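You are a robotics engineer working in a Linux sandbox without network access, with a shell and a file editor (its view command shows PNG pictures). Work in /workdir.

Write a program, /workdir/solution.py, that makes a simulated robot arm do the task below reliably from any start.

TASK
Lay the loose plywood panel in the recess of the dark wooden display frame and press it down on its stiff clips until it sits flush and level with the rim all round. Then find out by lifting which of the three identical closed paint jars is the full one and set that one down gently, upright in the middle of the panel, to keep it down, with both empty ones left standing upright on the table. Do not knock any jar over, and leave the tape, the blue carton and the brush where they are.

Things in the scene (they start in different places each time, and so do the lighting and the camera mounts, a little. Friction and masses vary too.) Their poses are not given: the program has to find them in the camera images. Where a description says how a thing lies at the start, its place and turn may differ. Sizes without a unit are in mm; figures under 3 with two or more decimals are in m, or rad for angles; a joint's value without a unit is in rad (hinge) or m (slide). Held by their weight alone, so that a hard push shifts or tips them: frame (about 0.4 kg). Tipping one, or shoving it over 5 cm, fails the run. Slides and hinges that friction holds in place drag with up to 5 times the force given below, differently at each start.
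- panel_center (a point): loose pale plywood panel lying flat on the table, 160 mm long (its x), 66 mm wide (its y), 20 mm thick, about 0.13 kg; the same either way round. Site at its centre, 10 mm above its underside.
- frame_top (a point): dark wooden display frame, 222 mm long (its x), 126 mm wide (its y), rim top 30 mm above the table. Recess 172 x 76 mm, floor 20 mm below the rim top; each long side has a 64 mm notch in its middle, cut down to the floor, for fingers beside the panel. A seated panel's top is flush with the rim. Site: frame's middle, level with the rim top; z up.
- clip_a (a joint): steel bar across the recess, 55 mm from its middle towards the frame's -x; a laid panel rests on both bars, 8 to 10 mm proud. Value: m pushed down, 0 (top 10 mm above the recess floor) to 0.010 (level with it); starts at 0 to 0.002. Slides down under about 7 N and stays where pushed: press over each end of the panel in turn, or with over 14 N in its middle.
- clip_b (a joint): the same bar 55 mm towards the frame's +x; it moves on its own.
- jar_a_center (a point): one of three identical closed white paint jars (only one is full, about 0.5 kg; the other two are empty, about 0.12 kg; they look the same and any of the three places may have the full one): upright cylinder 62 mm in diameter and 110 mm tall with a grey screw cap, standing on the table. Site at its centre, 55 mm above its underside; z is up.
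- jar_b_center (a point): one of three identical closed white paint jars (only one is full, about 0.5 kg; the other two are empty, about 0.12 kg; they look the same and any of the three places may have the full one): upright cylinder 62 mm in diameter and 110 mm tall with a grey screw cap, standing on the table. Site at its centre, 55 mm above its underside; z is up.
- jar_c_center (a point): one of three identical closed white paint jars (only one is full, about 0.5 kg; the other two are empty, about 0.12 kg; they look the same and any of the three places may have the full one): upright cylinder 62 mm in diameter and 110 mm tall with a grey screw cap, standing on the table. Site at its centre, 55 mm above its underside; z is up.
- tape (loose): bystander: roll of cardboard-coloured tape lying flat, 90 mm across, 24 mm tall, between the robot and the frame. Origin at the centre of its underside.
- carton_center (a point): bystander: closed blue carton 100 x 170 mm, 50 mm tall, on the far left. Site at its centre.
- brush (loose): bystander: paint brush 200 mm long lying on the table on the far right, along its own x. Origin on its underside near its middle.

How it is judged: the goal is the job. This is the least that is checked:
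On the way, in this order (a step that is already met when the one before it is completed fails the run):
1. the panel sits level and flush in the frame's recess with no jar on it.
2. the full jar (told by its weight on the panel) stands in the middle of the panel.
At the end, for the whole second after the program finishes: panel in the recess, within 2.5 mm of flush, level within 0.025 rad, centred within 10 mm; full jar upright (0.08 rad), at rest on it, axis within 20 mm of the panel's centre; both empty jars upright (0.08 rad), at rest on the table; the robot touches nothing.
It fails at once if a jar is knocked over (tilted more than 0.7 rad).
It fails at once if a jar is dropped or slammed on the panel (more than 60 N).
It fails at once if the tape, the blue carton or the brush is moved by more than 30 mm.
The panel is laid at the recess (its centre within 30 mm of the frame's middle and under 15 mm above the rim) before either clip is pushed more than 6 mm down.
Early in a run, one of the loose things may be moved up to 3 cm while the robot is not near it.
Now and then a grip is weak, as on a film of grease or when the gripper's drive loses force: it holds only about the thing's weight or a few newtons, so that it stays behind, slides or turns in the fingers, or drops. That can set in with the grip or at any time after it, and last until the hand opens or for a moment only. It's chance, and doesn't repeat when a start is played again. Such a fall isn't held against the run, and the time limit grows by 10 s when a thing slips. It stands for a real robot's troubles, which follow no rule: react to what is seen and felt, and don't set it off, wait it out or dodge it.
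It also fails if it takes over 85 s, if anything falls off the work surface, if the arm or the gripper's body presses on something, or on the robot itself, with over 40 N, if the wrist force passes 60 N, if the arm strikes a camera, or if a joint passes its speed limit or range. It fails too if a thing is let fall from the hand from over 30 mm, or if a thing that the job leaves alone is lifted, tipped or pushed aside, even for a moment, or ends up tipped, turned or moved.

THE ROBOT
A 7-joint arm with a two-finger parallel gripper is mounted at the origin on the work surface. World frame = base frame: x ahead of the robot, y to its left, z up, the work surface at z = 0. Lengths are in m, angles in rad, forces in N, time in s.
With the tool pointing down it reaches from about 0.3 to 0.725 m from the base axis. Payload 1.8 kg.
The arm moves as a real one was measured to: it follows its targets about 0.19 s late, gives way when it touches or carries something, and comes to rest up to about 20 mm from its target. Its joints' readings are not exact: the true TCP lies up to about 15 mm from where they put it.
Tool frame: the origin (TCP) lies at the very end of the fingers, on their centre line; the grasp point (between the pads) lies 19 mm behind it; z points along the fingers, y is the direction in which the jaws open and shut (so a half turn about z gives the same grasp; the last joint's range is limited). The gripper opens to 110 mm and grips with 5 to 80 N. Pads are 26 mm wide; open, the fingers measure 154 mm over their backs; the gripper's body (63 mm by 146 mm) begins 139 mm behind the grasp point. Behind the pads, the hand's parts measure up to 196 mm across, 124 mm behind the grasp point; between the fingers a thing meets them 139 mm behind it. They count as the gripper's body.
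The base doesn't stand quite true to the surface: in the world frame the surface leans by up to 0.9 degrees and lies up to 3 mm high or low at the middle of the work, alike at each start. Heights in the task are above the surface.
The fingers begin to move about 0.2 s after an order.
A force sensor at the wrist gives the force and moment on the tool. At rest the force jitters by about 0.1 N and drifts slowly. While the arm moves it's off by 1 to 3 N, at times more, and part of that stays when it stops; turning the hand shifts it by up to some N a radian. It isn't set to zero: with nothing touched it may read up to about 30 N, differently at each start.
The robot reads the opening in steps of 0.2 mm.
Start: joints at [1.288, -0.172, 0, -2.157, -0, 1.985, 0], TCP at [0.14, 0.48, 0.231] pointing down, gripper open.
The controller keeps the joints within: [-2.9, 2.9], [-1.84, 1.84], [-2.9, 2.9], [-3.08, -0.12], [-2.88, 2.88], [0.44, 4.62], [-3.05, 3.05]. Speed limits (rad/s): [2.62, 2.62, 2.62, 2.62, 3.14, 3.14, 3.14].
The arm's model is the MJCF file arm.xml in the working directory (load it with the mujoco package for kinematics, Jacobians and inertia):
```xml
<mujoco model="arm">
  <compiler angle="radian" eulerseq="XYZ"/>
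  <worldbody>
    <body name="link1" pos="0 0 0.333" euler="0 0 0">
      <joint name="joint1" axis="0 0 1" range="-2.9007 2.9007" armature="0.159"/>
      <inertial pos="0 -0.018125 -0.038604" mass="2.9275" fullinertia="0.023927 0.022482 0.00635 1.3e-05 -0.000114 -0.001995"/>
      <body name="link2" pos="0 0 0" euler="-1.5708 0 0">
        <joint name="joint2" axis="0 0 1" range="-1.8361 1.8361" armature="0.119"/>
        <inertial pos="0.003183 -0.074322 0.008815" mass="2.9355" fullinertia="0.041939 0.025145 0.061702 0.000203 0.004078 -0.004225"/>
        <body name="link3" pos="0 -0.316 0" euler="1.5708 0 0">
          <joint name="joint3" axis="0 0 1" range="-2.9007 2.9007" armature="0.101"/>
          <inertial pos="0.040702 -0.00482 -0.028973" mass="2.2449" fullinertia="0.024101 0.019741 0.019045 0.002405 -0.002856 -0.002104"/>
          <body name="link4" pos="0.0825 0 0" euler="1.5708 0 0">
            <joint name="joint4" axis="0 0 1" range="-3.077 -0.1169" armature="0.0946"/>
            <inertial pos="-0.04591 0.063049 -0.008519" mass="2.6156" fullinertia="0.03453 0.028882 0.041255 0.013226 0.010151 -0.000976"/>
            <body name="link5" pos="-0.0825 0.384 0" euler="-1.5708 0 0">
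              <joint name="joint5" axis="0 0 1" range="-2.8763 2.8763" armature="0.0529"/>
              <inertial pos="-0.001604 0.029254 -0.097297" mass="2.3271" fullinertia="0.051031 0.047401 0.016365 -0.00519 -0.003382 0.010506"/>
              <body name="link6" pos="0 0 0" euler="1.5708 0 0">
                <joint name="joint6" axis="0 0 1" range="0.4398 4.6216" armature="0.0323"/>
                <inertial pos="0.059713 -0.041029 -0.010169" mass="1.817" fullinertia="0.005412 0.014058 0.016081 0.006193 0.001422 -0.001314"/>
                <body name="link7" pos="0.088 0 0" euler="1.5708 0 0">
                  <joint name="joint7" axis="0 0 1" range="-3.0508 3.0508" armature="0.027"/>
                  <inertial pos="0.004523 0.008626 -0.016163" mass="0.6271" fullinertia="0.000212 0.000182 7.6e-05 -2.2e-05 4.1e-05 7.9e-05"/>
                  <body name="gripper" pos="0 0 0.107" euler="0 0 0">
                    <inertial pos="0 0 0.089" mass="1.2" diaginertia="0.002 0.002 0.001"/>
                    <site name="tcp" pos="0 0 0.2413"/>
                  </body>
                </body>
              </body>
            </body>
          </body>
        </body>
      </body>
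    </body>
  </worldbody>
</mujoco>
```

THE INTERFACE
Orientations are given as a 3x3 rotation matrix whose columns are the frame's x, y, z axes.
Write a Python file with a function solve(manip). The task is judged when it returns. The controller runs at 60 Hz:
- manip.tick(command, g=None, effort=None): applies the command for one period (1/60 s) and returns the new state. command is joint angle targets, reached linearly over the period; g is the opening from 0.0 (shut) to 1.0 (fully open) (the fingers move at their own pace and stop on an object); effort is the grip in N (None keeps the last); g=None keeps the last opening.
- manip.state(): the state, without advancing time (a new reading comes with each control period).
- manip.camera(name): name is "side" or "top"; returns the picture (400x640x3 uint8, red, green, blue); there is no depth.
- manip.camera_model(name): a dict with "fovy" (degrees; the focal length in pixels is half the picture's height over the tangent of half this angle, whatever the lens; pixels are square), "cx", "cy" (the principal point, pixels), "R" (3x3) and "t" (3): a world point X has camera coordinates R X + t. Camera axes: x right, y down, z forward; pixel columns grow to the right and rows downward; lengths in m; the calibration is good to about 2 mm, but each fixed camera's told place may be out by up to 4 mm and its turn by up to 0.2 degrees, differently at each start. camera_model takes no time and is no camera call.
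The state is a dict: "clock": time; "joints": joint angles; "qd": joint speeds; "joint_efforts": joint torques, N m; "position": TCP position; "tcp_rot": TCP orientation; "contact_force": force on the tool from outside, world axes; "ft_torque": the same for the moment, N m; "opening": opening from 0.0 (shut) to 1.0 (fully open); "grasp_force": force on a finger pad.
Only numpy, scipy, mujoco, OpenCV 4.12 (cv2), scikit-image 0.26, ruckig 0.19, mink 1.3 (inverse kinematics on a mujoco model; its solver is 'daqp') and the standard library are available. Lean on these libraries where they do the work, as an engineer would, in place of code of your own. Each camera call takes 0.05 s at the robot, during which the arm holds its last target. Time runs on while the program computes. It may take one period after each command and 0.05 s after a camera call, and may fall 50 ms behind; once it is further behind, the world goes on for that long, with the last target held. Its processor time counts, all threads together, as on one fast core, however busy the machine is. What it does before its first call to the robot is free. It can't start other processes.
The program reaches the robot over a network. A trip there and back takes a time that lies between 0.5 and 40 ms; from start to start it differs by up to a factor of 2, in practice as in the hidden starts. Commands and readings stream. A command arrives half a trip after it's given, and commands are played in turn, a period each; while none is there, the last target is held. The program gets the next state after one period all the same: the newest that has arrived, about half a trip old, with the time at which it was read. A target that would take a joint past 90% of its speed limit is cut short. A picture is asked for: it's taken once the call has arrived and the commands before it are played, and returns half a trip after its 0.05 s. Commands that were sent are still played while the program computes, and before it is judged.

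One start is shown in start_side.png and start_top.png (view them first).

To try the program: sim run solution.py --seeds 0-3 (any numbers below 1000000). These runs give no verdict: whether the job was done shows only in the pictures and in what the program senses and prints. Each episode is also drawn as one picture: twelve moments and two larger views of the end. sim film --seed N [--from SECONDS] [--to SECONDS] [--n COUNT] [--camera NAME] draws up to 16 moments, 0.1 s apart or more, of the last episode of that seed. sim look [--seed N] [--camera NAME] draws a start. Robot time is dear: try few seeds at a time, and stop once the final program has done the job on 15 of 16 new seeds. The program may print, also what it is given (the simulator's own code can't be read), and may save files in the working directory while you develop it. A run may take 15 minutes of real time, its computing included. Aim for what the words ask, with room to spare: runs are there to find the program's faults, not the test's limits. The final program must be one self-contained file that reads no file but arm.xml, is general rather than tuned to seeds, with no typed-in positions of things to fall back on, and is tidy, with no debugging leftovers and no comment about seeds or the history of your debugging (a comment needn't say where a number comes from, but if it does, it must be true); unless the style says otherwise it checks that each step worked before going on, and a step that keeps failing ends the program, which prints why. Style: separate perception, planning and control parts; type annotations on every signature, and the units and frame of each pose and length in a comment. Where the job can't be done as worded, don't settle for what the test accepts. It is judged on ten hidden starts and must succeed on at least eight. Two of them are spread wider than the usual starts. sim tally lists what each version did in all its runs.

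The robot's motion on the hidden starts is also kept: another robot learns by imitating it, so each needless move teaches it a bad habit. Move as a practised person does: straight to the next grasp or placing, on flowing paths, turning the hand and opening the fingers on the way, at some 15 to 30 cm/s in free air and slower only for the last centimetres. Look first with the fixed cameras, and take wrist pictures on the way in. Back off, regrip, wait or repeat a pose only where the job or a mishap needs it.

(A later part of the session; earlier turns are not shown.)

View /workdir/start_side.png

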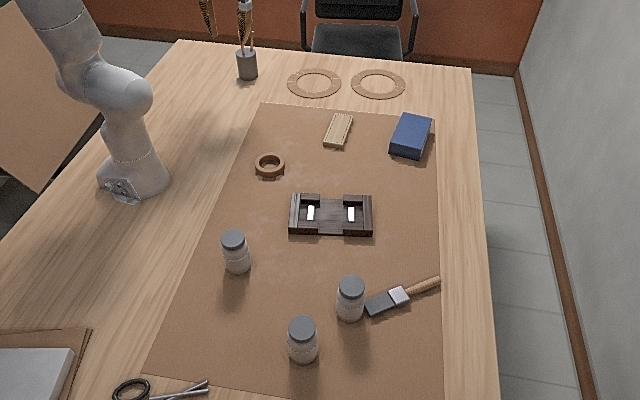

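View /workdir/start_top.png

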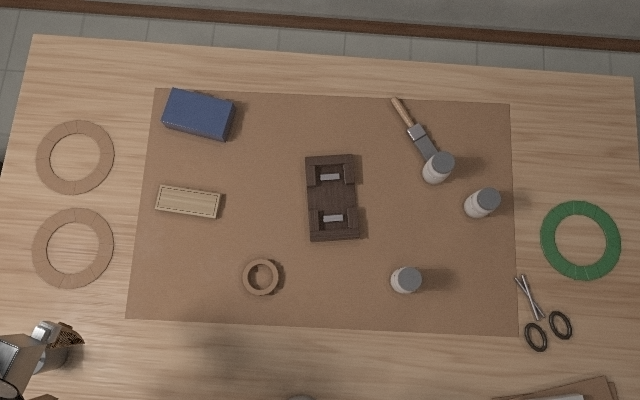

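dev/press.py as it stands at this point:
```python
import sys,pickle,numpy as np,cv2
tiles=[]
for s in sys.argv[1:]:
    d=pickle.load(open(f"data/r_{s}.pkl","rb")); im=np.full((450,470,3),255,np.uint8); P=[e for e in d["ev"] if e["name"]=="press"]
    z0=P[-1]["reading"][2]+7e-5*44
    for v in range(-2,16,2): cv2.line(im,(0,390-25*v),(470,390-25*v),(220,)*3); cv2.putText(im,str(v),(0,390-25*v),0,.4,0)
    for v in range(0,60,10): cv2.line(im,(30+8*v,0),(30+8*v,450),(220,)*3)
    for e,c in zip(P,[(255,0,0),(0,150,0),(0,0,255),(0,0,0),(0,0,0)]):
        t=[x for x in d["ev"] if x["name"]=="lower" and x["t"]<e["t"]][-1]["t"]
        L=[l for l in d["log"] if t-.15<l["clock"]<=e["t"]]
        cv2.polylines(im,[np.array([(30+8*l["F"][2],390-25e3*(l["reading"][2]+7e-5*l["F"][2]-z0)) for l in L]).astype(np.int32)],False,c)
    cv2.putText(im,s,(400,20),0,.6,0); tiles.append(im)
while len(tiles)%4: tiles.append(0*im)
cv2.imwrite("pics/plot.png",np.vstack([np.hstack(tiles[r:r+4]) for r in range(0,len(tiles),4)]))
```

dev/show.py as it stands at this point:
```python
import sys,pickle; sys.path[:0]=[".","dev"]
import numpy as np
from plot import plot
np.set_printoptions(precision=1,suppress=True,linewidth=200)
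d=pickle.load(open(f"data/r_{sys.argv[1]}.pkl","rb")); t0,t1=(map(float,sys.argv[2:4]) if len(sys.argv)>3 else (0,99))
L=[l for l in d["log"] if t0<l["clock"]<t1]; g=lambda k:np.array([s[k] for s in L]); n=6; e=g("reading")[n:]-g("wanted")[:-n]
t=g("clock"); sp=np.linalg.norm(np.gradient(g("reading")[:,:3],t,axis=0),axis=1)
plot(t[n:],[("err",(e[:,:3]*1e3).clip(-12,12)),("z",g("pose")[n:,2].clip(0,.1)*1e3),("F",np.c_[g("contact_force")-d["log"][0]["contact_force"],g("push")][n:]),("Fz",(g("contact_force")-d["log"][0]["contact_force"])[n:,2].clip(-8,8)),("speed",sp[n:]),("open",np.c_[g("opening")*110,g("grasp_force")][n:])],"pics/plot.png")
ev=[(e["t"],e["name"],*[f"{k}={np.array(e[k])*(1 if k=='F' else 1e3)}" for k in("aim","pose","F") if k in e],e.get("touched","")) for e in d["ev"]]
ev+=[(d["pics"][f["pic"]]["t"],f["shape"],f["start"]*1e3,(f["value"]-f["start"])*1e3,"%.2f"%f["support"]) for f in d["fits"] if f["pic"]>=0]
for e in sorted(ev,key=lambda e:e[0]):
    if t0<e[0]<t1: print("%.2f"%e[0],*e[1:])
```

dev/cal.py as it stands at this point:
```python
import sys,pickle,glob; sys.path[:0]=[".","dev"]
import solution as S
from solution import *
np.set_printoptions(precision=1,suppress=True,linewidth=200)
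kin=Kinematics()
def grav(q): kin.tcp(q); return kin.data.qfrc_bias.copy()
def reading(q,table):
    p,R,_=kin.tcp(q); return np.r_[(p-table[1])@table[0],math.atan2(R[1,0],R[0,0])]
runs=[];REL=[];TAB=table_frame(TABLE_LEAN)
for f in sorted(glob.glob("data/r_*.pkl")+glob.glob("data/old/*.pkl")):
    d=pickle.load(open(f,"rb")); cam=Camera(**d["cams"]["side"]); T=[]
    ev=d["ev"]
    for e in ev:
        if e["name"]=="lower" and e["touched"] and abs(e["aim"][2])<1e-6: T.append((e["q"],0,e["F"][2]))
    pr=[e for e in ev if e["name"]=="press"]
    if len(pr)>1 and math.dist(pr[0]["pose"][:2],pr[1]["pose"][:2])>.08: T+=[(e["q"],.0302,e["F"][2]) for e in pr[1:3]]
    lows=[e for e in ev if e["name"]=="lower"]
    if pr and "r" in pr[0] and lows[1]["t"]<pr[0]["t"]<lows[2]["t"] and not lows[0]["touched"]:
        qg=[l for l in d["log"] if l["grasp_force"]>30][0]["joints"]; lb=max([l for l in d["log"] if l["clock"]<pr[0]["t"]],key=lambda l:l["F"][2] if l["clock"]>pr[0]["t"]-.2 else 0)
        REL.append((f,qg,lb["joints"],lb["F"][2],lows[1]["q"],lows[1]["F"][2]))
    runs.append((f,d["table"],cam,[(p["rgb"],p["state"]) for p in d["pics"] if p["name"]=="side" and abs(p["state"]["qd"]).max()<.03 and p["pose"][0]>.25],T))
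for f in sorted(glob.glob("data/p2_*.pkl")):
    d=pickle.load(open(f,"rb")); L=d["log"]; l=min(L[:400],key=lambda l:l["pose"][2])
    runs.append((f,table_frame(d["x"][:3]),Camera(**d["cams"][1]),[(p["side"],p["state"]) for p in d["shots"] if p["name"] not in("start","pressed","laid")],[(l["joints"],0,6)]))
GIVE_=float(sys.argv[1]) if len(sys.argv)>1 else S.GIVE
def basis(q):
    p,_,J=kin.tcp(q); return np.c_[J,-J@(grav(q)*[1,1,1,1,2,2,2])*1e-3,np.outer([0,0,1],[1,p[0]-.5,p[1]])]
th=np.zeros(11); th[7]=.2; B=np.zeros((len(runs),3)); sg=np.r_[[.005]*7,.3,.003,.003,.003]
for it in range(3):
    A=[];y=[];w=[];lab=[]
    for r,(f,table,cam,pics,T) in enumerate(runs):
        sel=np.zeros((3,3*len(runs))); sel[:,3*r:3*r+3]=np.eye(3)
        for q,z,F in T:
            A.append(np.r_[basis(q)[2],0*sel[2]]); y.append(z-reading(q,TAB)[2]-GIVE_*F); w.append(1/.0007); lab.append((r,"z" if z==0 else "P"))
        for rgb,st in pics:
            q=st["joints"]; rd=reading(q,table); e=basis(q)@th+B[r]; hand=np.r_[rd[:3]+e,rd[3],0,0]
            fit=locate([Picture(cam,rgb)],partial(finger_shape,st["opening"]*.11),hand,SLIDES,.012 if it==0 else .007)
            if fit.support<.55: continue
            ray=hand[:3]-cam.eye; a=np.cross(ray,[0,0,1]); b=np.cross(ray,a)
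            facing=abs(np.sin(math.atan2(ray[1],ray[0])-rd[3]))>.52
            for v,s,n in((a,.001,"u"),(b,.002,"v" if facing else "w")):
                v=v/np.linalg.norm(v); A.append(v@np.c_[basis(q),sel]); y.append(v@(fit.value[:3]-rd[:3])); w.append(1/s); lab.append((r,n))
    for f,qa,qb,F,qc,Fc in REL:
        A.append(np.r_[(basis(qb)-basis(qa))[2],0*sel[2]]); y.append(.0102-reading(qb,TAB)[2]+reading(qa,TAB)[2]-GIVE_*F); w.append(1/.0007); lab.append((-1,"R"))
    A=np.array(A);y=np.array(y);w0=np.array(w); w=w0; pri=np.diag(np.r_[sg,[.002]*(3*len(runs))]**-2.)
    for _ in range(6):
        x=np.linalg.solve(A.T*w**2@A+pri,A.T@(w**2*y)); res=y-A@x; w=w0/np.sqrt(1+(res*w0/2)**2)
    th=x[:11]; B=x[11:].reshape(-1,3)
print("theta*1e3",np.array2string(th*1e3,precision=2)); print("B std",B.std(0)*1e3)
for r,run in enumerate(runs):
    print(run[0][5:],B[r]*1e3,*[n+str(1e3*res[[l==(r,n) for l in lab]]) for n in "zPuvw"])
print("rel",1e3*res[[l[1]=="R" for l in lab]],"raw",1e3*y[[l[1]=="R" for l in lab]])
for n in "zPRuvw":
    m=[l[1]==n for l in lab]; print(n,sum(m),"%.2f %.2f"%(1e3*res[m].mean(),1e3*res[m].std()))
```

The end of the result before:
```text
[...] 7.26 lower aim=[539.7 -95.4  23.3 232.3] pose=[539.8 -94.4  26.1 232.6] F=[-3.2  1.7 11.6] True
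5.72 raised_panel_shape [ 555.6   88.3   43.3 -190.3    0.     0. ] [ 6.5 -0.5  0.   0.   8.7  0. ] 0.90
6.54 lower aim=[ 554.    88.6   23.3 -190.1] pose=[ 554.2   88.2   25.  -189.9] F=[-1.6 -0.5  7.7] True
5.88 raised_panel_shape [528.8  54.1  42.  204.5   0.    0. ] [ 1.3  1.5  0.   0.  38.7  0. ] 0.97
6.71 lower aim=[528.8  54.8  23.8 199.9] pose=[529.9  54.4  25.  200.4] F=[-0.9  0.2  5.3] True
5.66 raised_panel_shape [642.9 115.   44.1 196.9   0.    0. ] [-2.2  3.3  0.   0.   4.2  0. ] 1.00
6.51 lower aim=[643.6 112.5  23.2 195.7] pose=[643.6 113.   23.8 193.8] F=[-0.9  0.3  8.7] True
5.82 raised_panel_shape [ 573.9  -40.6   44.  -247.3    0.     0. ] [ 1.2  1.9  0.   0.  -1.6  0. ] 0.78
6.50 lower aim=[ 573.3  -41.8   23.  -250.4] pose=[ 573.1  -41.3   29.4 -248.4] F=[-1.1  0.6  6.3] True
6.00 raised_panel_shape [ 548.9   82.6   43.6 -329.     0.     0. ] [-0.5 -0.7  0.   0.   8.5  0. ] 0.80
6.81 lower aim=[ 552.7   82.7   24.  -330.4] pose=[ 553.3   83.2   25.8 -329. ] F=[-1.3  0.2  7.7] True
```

```bash
cd /workdir; python dev/press.py 4 5 6 7 8 9 10 11; cp pics/plot.png pics/z2.png; python dev/show.py 10 3 9 > /dev/null
```

View /workdir/pics/z2.png

View /workdir/pics/plot.png

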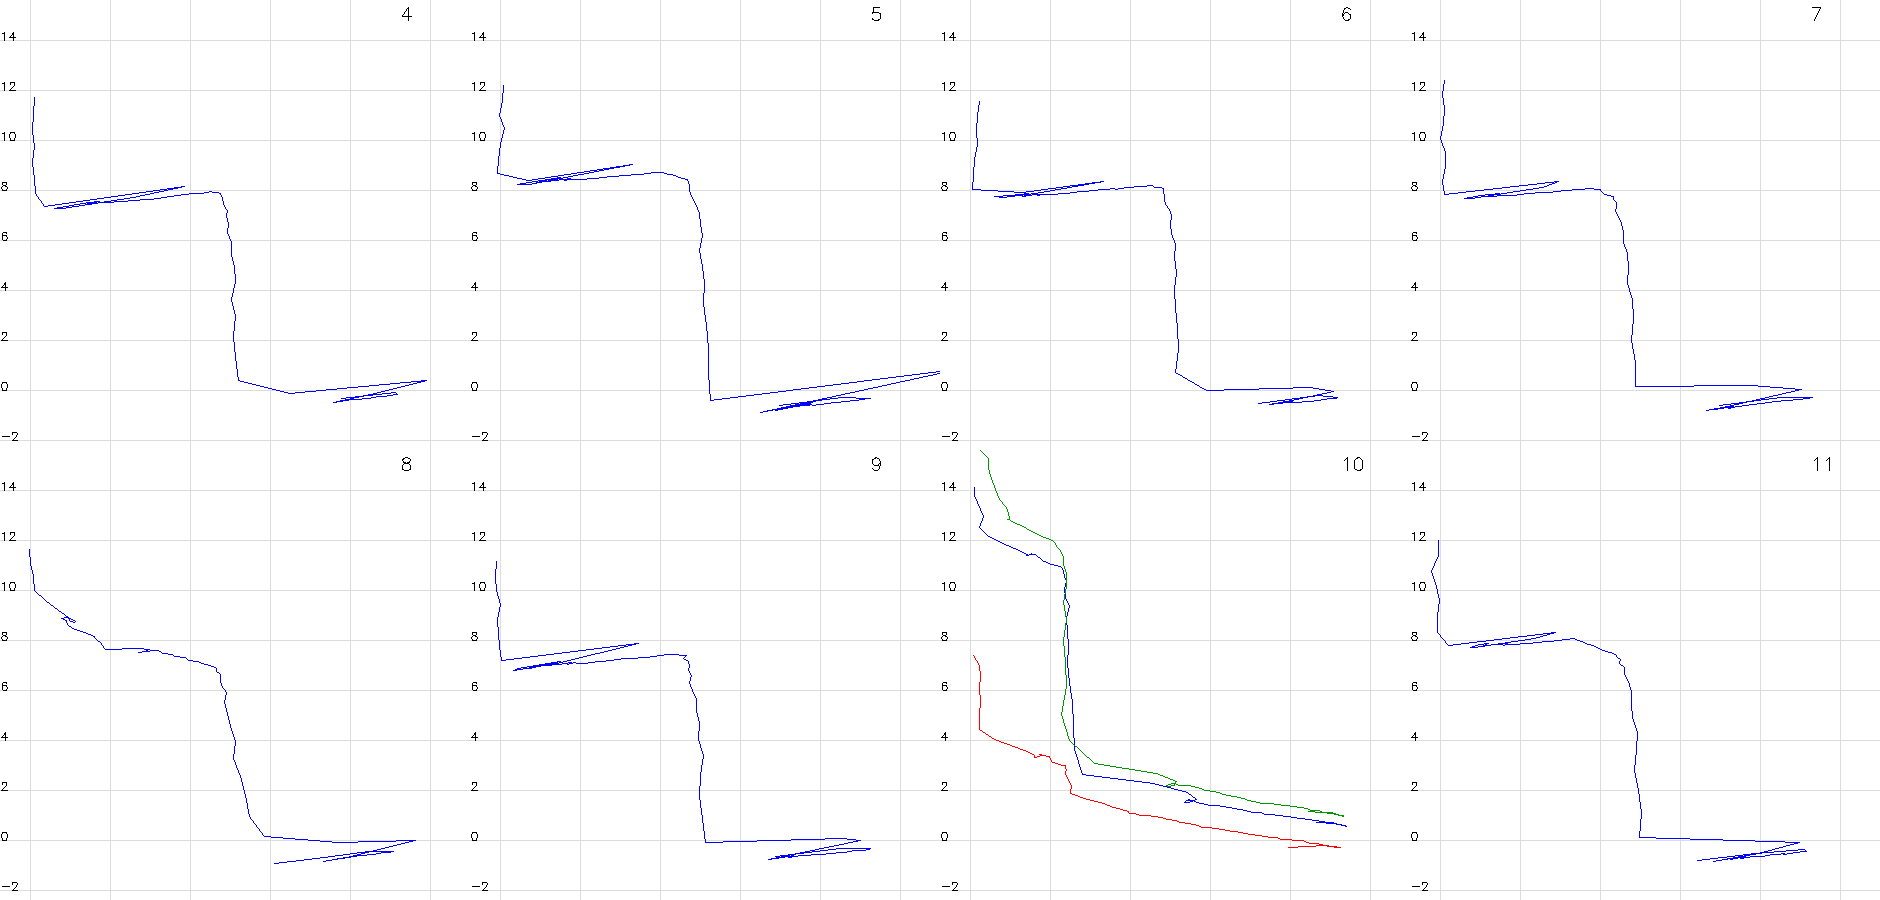

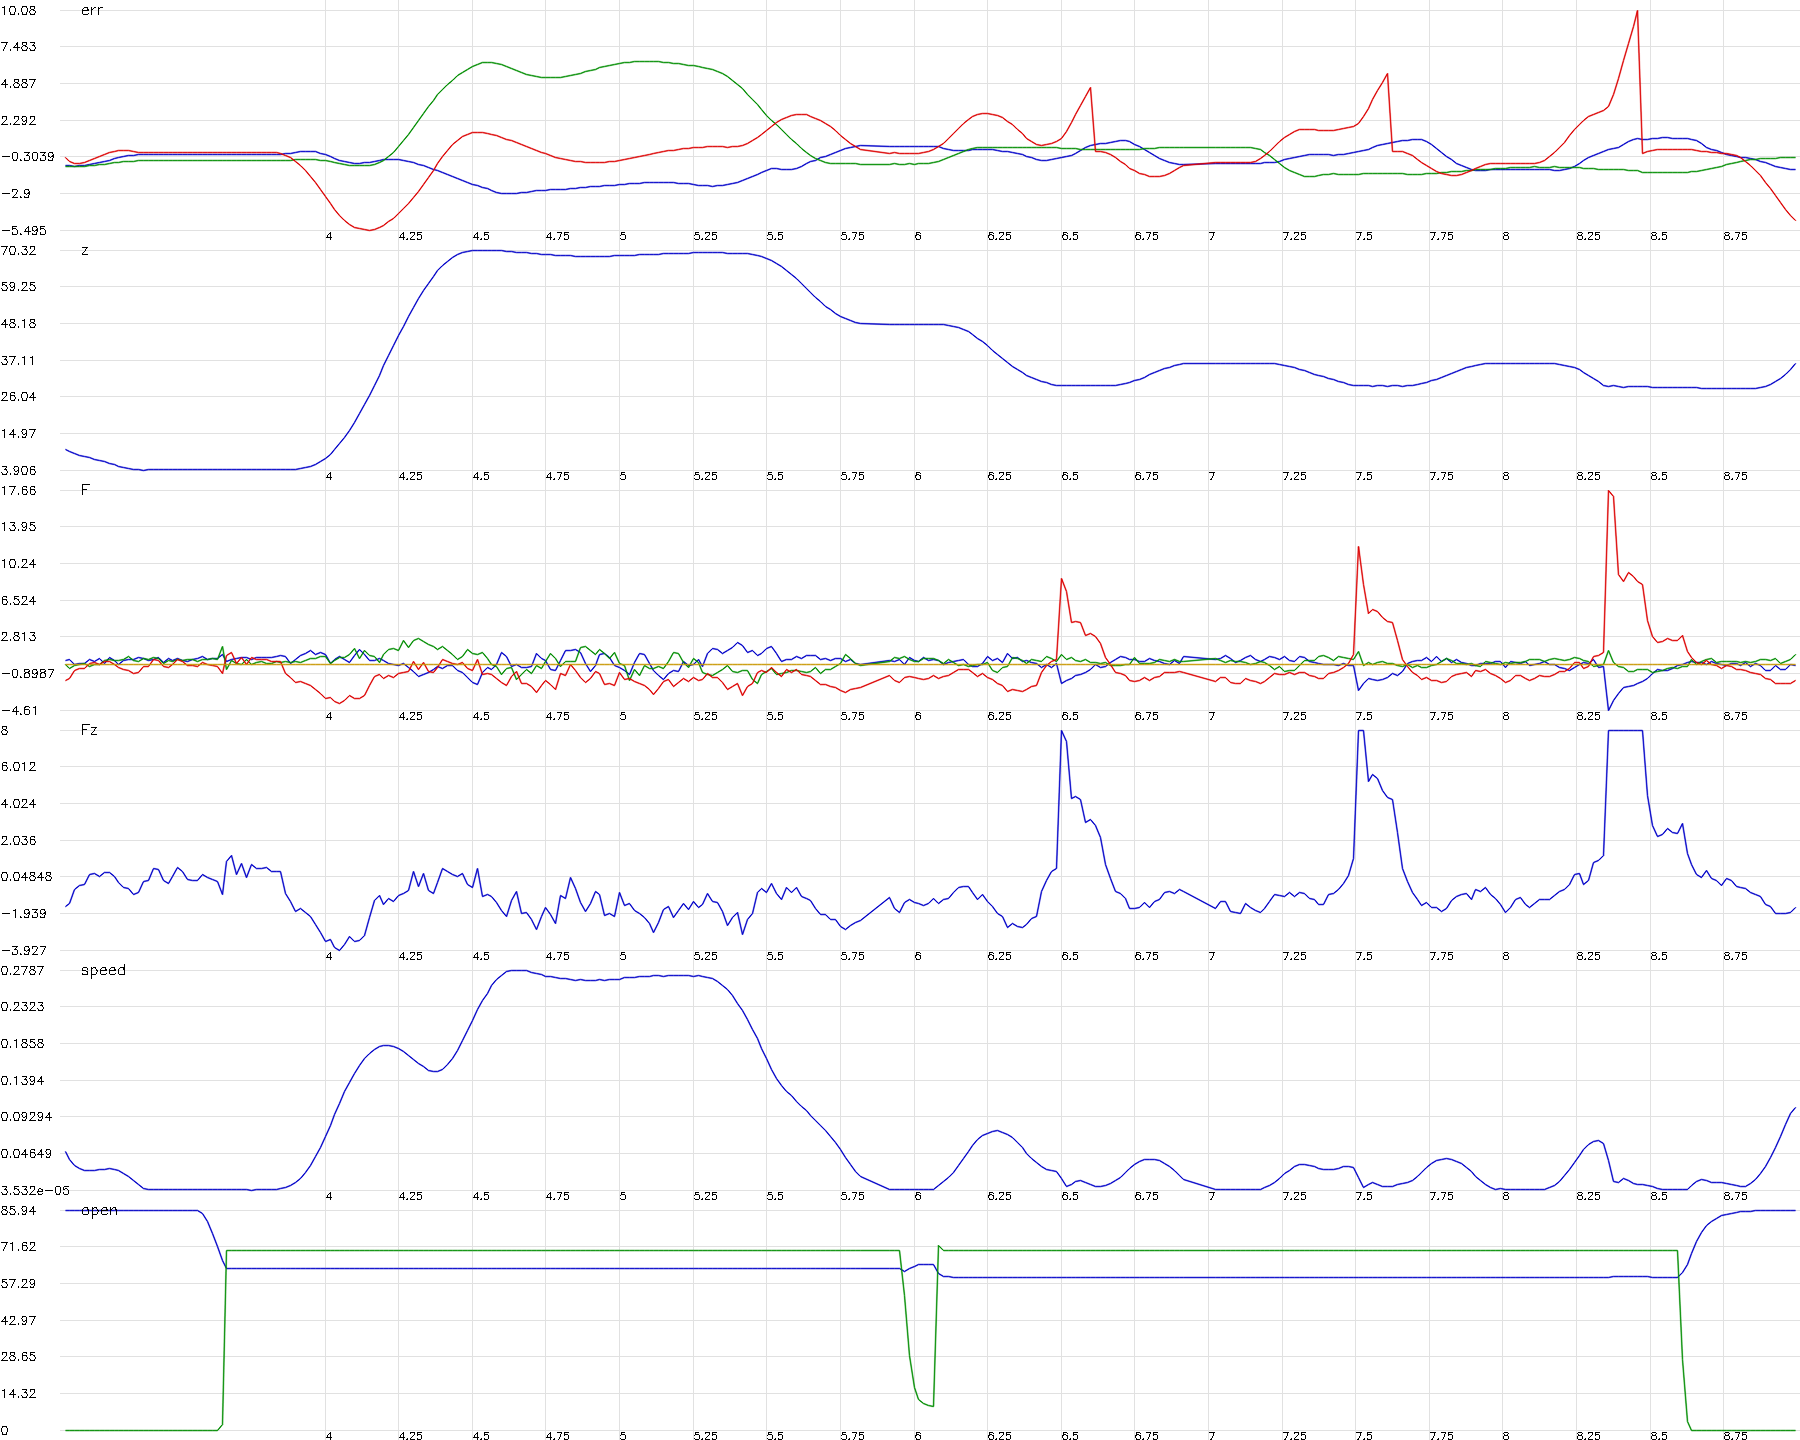

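```bash
cd /workdir; mkdir -p data/soft; mv data/old/b0.pkl data/r_10.pkl data/soft/; sed -i 's/GIVE_\*F); w.append(1\/.0007); lab.append((-1/.00004*F); w.append(1\/.0007); lab.append((-1/' dev/cal.py;  python dev/cal.py 0.000065 | grep -vE "^(old|r_|p2)"; sed -i 's/\[.005\]\*7,.3,.003,.003,.003\]/[.005]*7,1e-6,.003,.001,.001]/; s/th\[7\]=.2/th[7]=0/' dev/cal.py; python dev/cal.py 0.000065
```

```text
theta*1e3 [ 6.36  4.2   3.92 -5.28  7.76 -0.45  0.   59.83 -1.97  1.39  2.77]
B std [1.8 1.  0.9]
rel [-0.2 -0.4 -0.  -0.8 -0.3 -0.3 -0.2] raw [ 0.  -0.4 -0.7 -0.8 -0.5 -0.6 -1.6]
z 8 -0.39 0.71
P 6 0.11 0.14
R 7 -0.32 0.23
u 101 0.02 0.59
v 91 -0.26 0.89
w 10 2.01 2.08
theta*1e3 [ 6.45  6.9   3.91 -5.4   7.51 -2.1   0.    0.   -1.89 -0.12  1.39]
B std [1.8 0.9 1. ]
old/a0.pkl [ 1.   0.7 -0.6] z[-0.7] P[] u[ 1.7  0.  -0.2 -0.4 -0.1 -0.1  0. ] v[-0.5 -0.5 -0.2 -0.6  0.   0.3] w[3.8]
old/a1.pkl [-0.8  1.1  1.6] z[0.6] P[] u[-0.5 -0.1 -0.   0.2  0.1] v[-1.7 -0.   0.1 -0.5 -0.3] w[]
old/a2.pkl [2.7 1.6 1.4] z[-0.] P[] u[ 0.1  0.2 -0.   0.1  0.3] v[ 0.7 -0.2 -0.9 -1.  -0.7] w[]
old/a3.pkl [-0.5  0.2  0.2] z[-1.2] P[] u[ 0.5 -0.5  0.1 -0.2 -0.1] v[-0.4 -0.5 -0.8 -0.8] w[4.1]
old/b1.pkl [-0.8  0.7  1.1] z[] P[0.  0.2] u[-0.4  0.5 -0.1 -0.2] v[-0.8 -0.4  0.7 -0.9] w[]
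old/b2.pkl [2.7 0.8 1.3] z[] P[0.1 0.1] u[ 0.3 -0.   0.3  0. ] v[-1.  -0.9  3.2 -1.4] w[]
old/b3.pkl [-0.8 -0.3  0.7] z[] P[-0.  0.] u[-0.2  0.2  0.5 -0.7] v[-0.4 -0.   1.8 -1.5] w[]
r_11.pkl [-1.8  0.2  0.8] z[] P[] u[-0.3 -0.2 -0.4  0.3] v[-0.6 -0.2  0.6 -0.9] w[]
r_4.pkl [-2.1 -0.4  0.3] z[] P[] u[ 0.2  0.2 -0.6 -0.4] v[-0.3 -0.3  0.8 -0.5] w[]
r_5.pkl [-1.  -0.8 -0. ] z[] P[] u[-0.6 -0.4 -0.1 -0.   0.8] v[-0.4 -0.4  0.8  1.6 -0.9] w[]
r_6.pkl [-0.7 -0.2  0.4] z[] P[] u[-0.4  0.2  0.  -0.1 -0.3 -0.2 -0.7  0.8  2.4 -1.2  0.1] v[-0.4 -0.4  0.2  0.8 -0.   1.2  0.8  1.   1.3] w[-3.3 -1.8]
r_7.pkl [-3.6 -0.1  1. ] z[] P[] u[-0.2 -0.5 -0.1  0.9 -1.2] v[-0.7 -0.7  0.1  1.9 -1.2] w[]
r_8.pkl [-1.1 -1.6 -0.2] z[] P[] u[ 0.2 -0.4 -1.1  0.8] v[ 0.1  0.4  0.4 -0.4] w[]
r_9.pkl [ 1.2  0.6 -0.4] z[] P[] u[-0.1 -0.2 -0.3  0.2  0.9 -0.1] v[-0.3 -0.2 -0.5  1.2  1.2 -0.2] w[]
p2_0.pkl [ 1.8 -0.5 -1.5] z[-0.9] P[] u[ 1.1  1.1  1.2 -1.  -0.4 -1.4 -0.1] v[-2.1 -2.7  0.9 -0.5] w[1.9 1.6 2.4]
p2_1.pkl [-1.   1.8  1.5] z[0.7] P[] u[-0.3 -0.5 -0.1  0.   0.3 -1.1  0.8  0.5] v[-1.7 -1.6 -1.7  0.2 -0.3  1.   0.9  1.5] w[]
p2_2.pkl [3.4 1.7 0.8] z[0.3] P[] u[-0.4 -0.3  0.1 -0.1  0.5 -0.2  0.9  0.5] v[-0.7  0.  -0.1 -1.2 -1.8  1.3  2.8] w[-0.3]
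p2_3.pkl [ 0.3 -0.9 -1.9] z[-1.3] P[] u[ 0.5  0.9  0.4 -1.2 -0.1 -0.3 -0.1] v[-1.3 -1.5 -0.1 -5.9] w[3.6 3.8 3.1]
rel [-0.2 -0.5 -0.3 -1.1 -0.4 -0.5 -0.6] raw [ 0.  -0.4 -0.7 -0.8 -0.5 -0.6 -1.6]
z 8 -0.31 0.76
P 6 0.06 0.06
R 7 -0.52 0.24
u 103 0.01 0.59
v 92 -0.21 1.18
w 11 1.72 2.39
```

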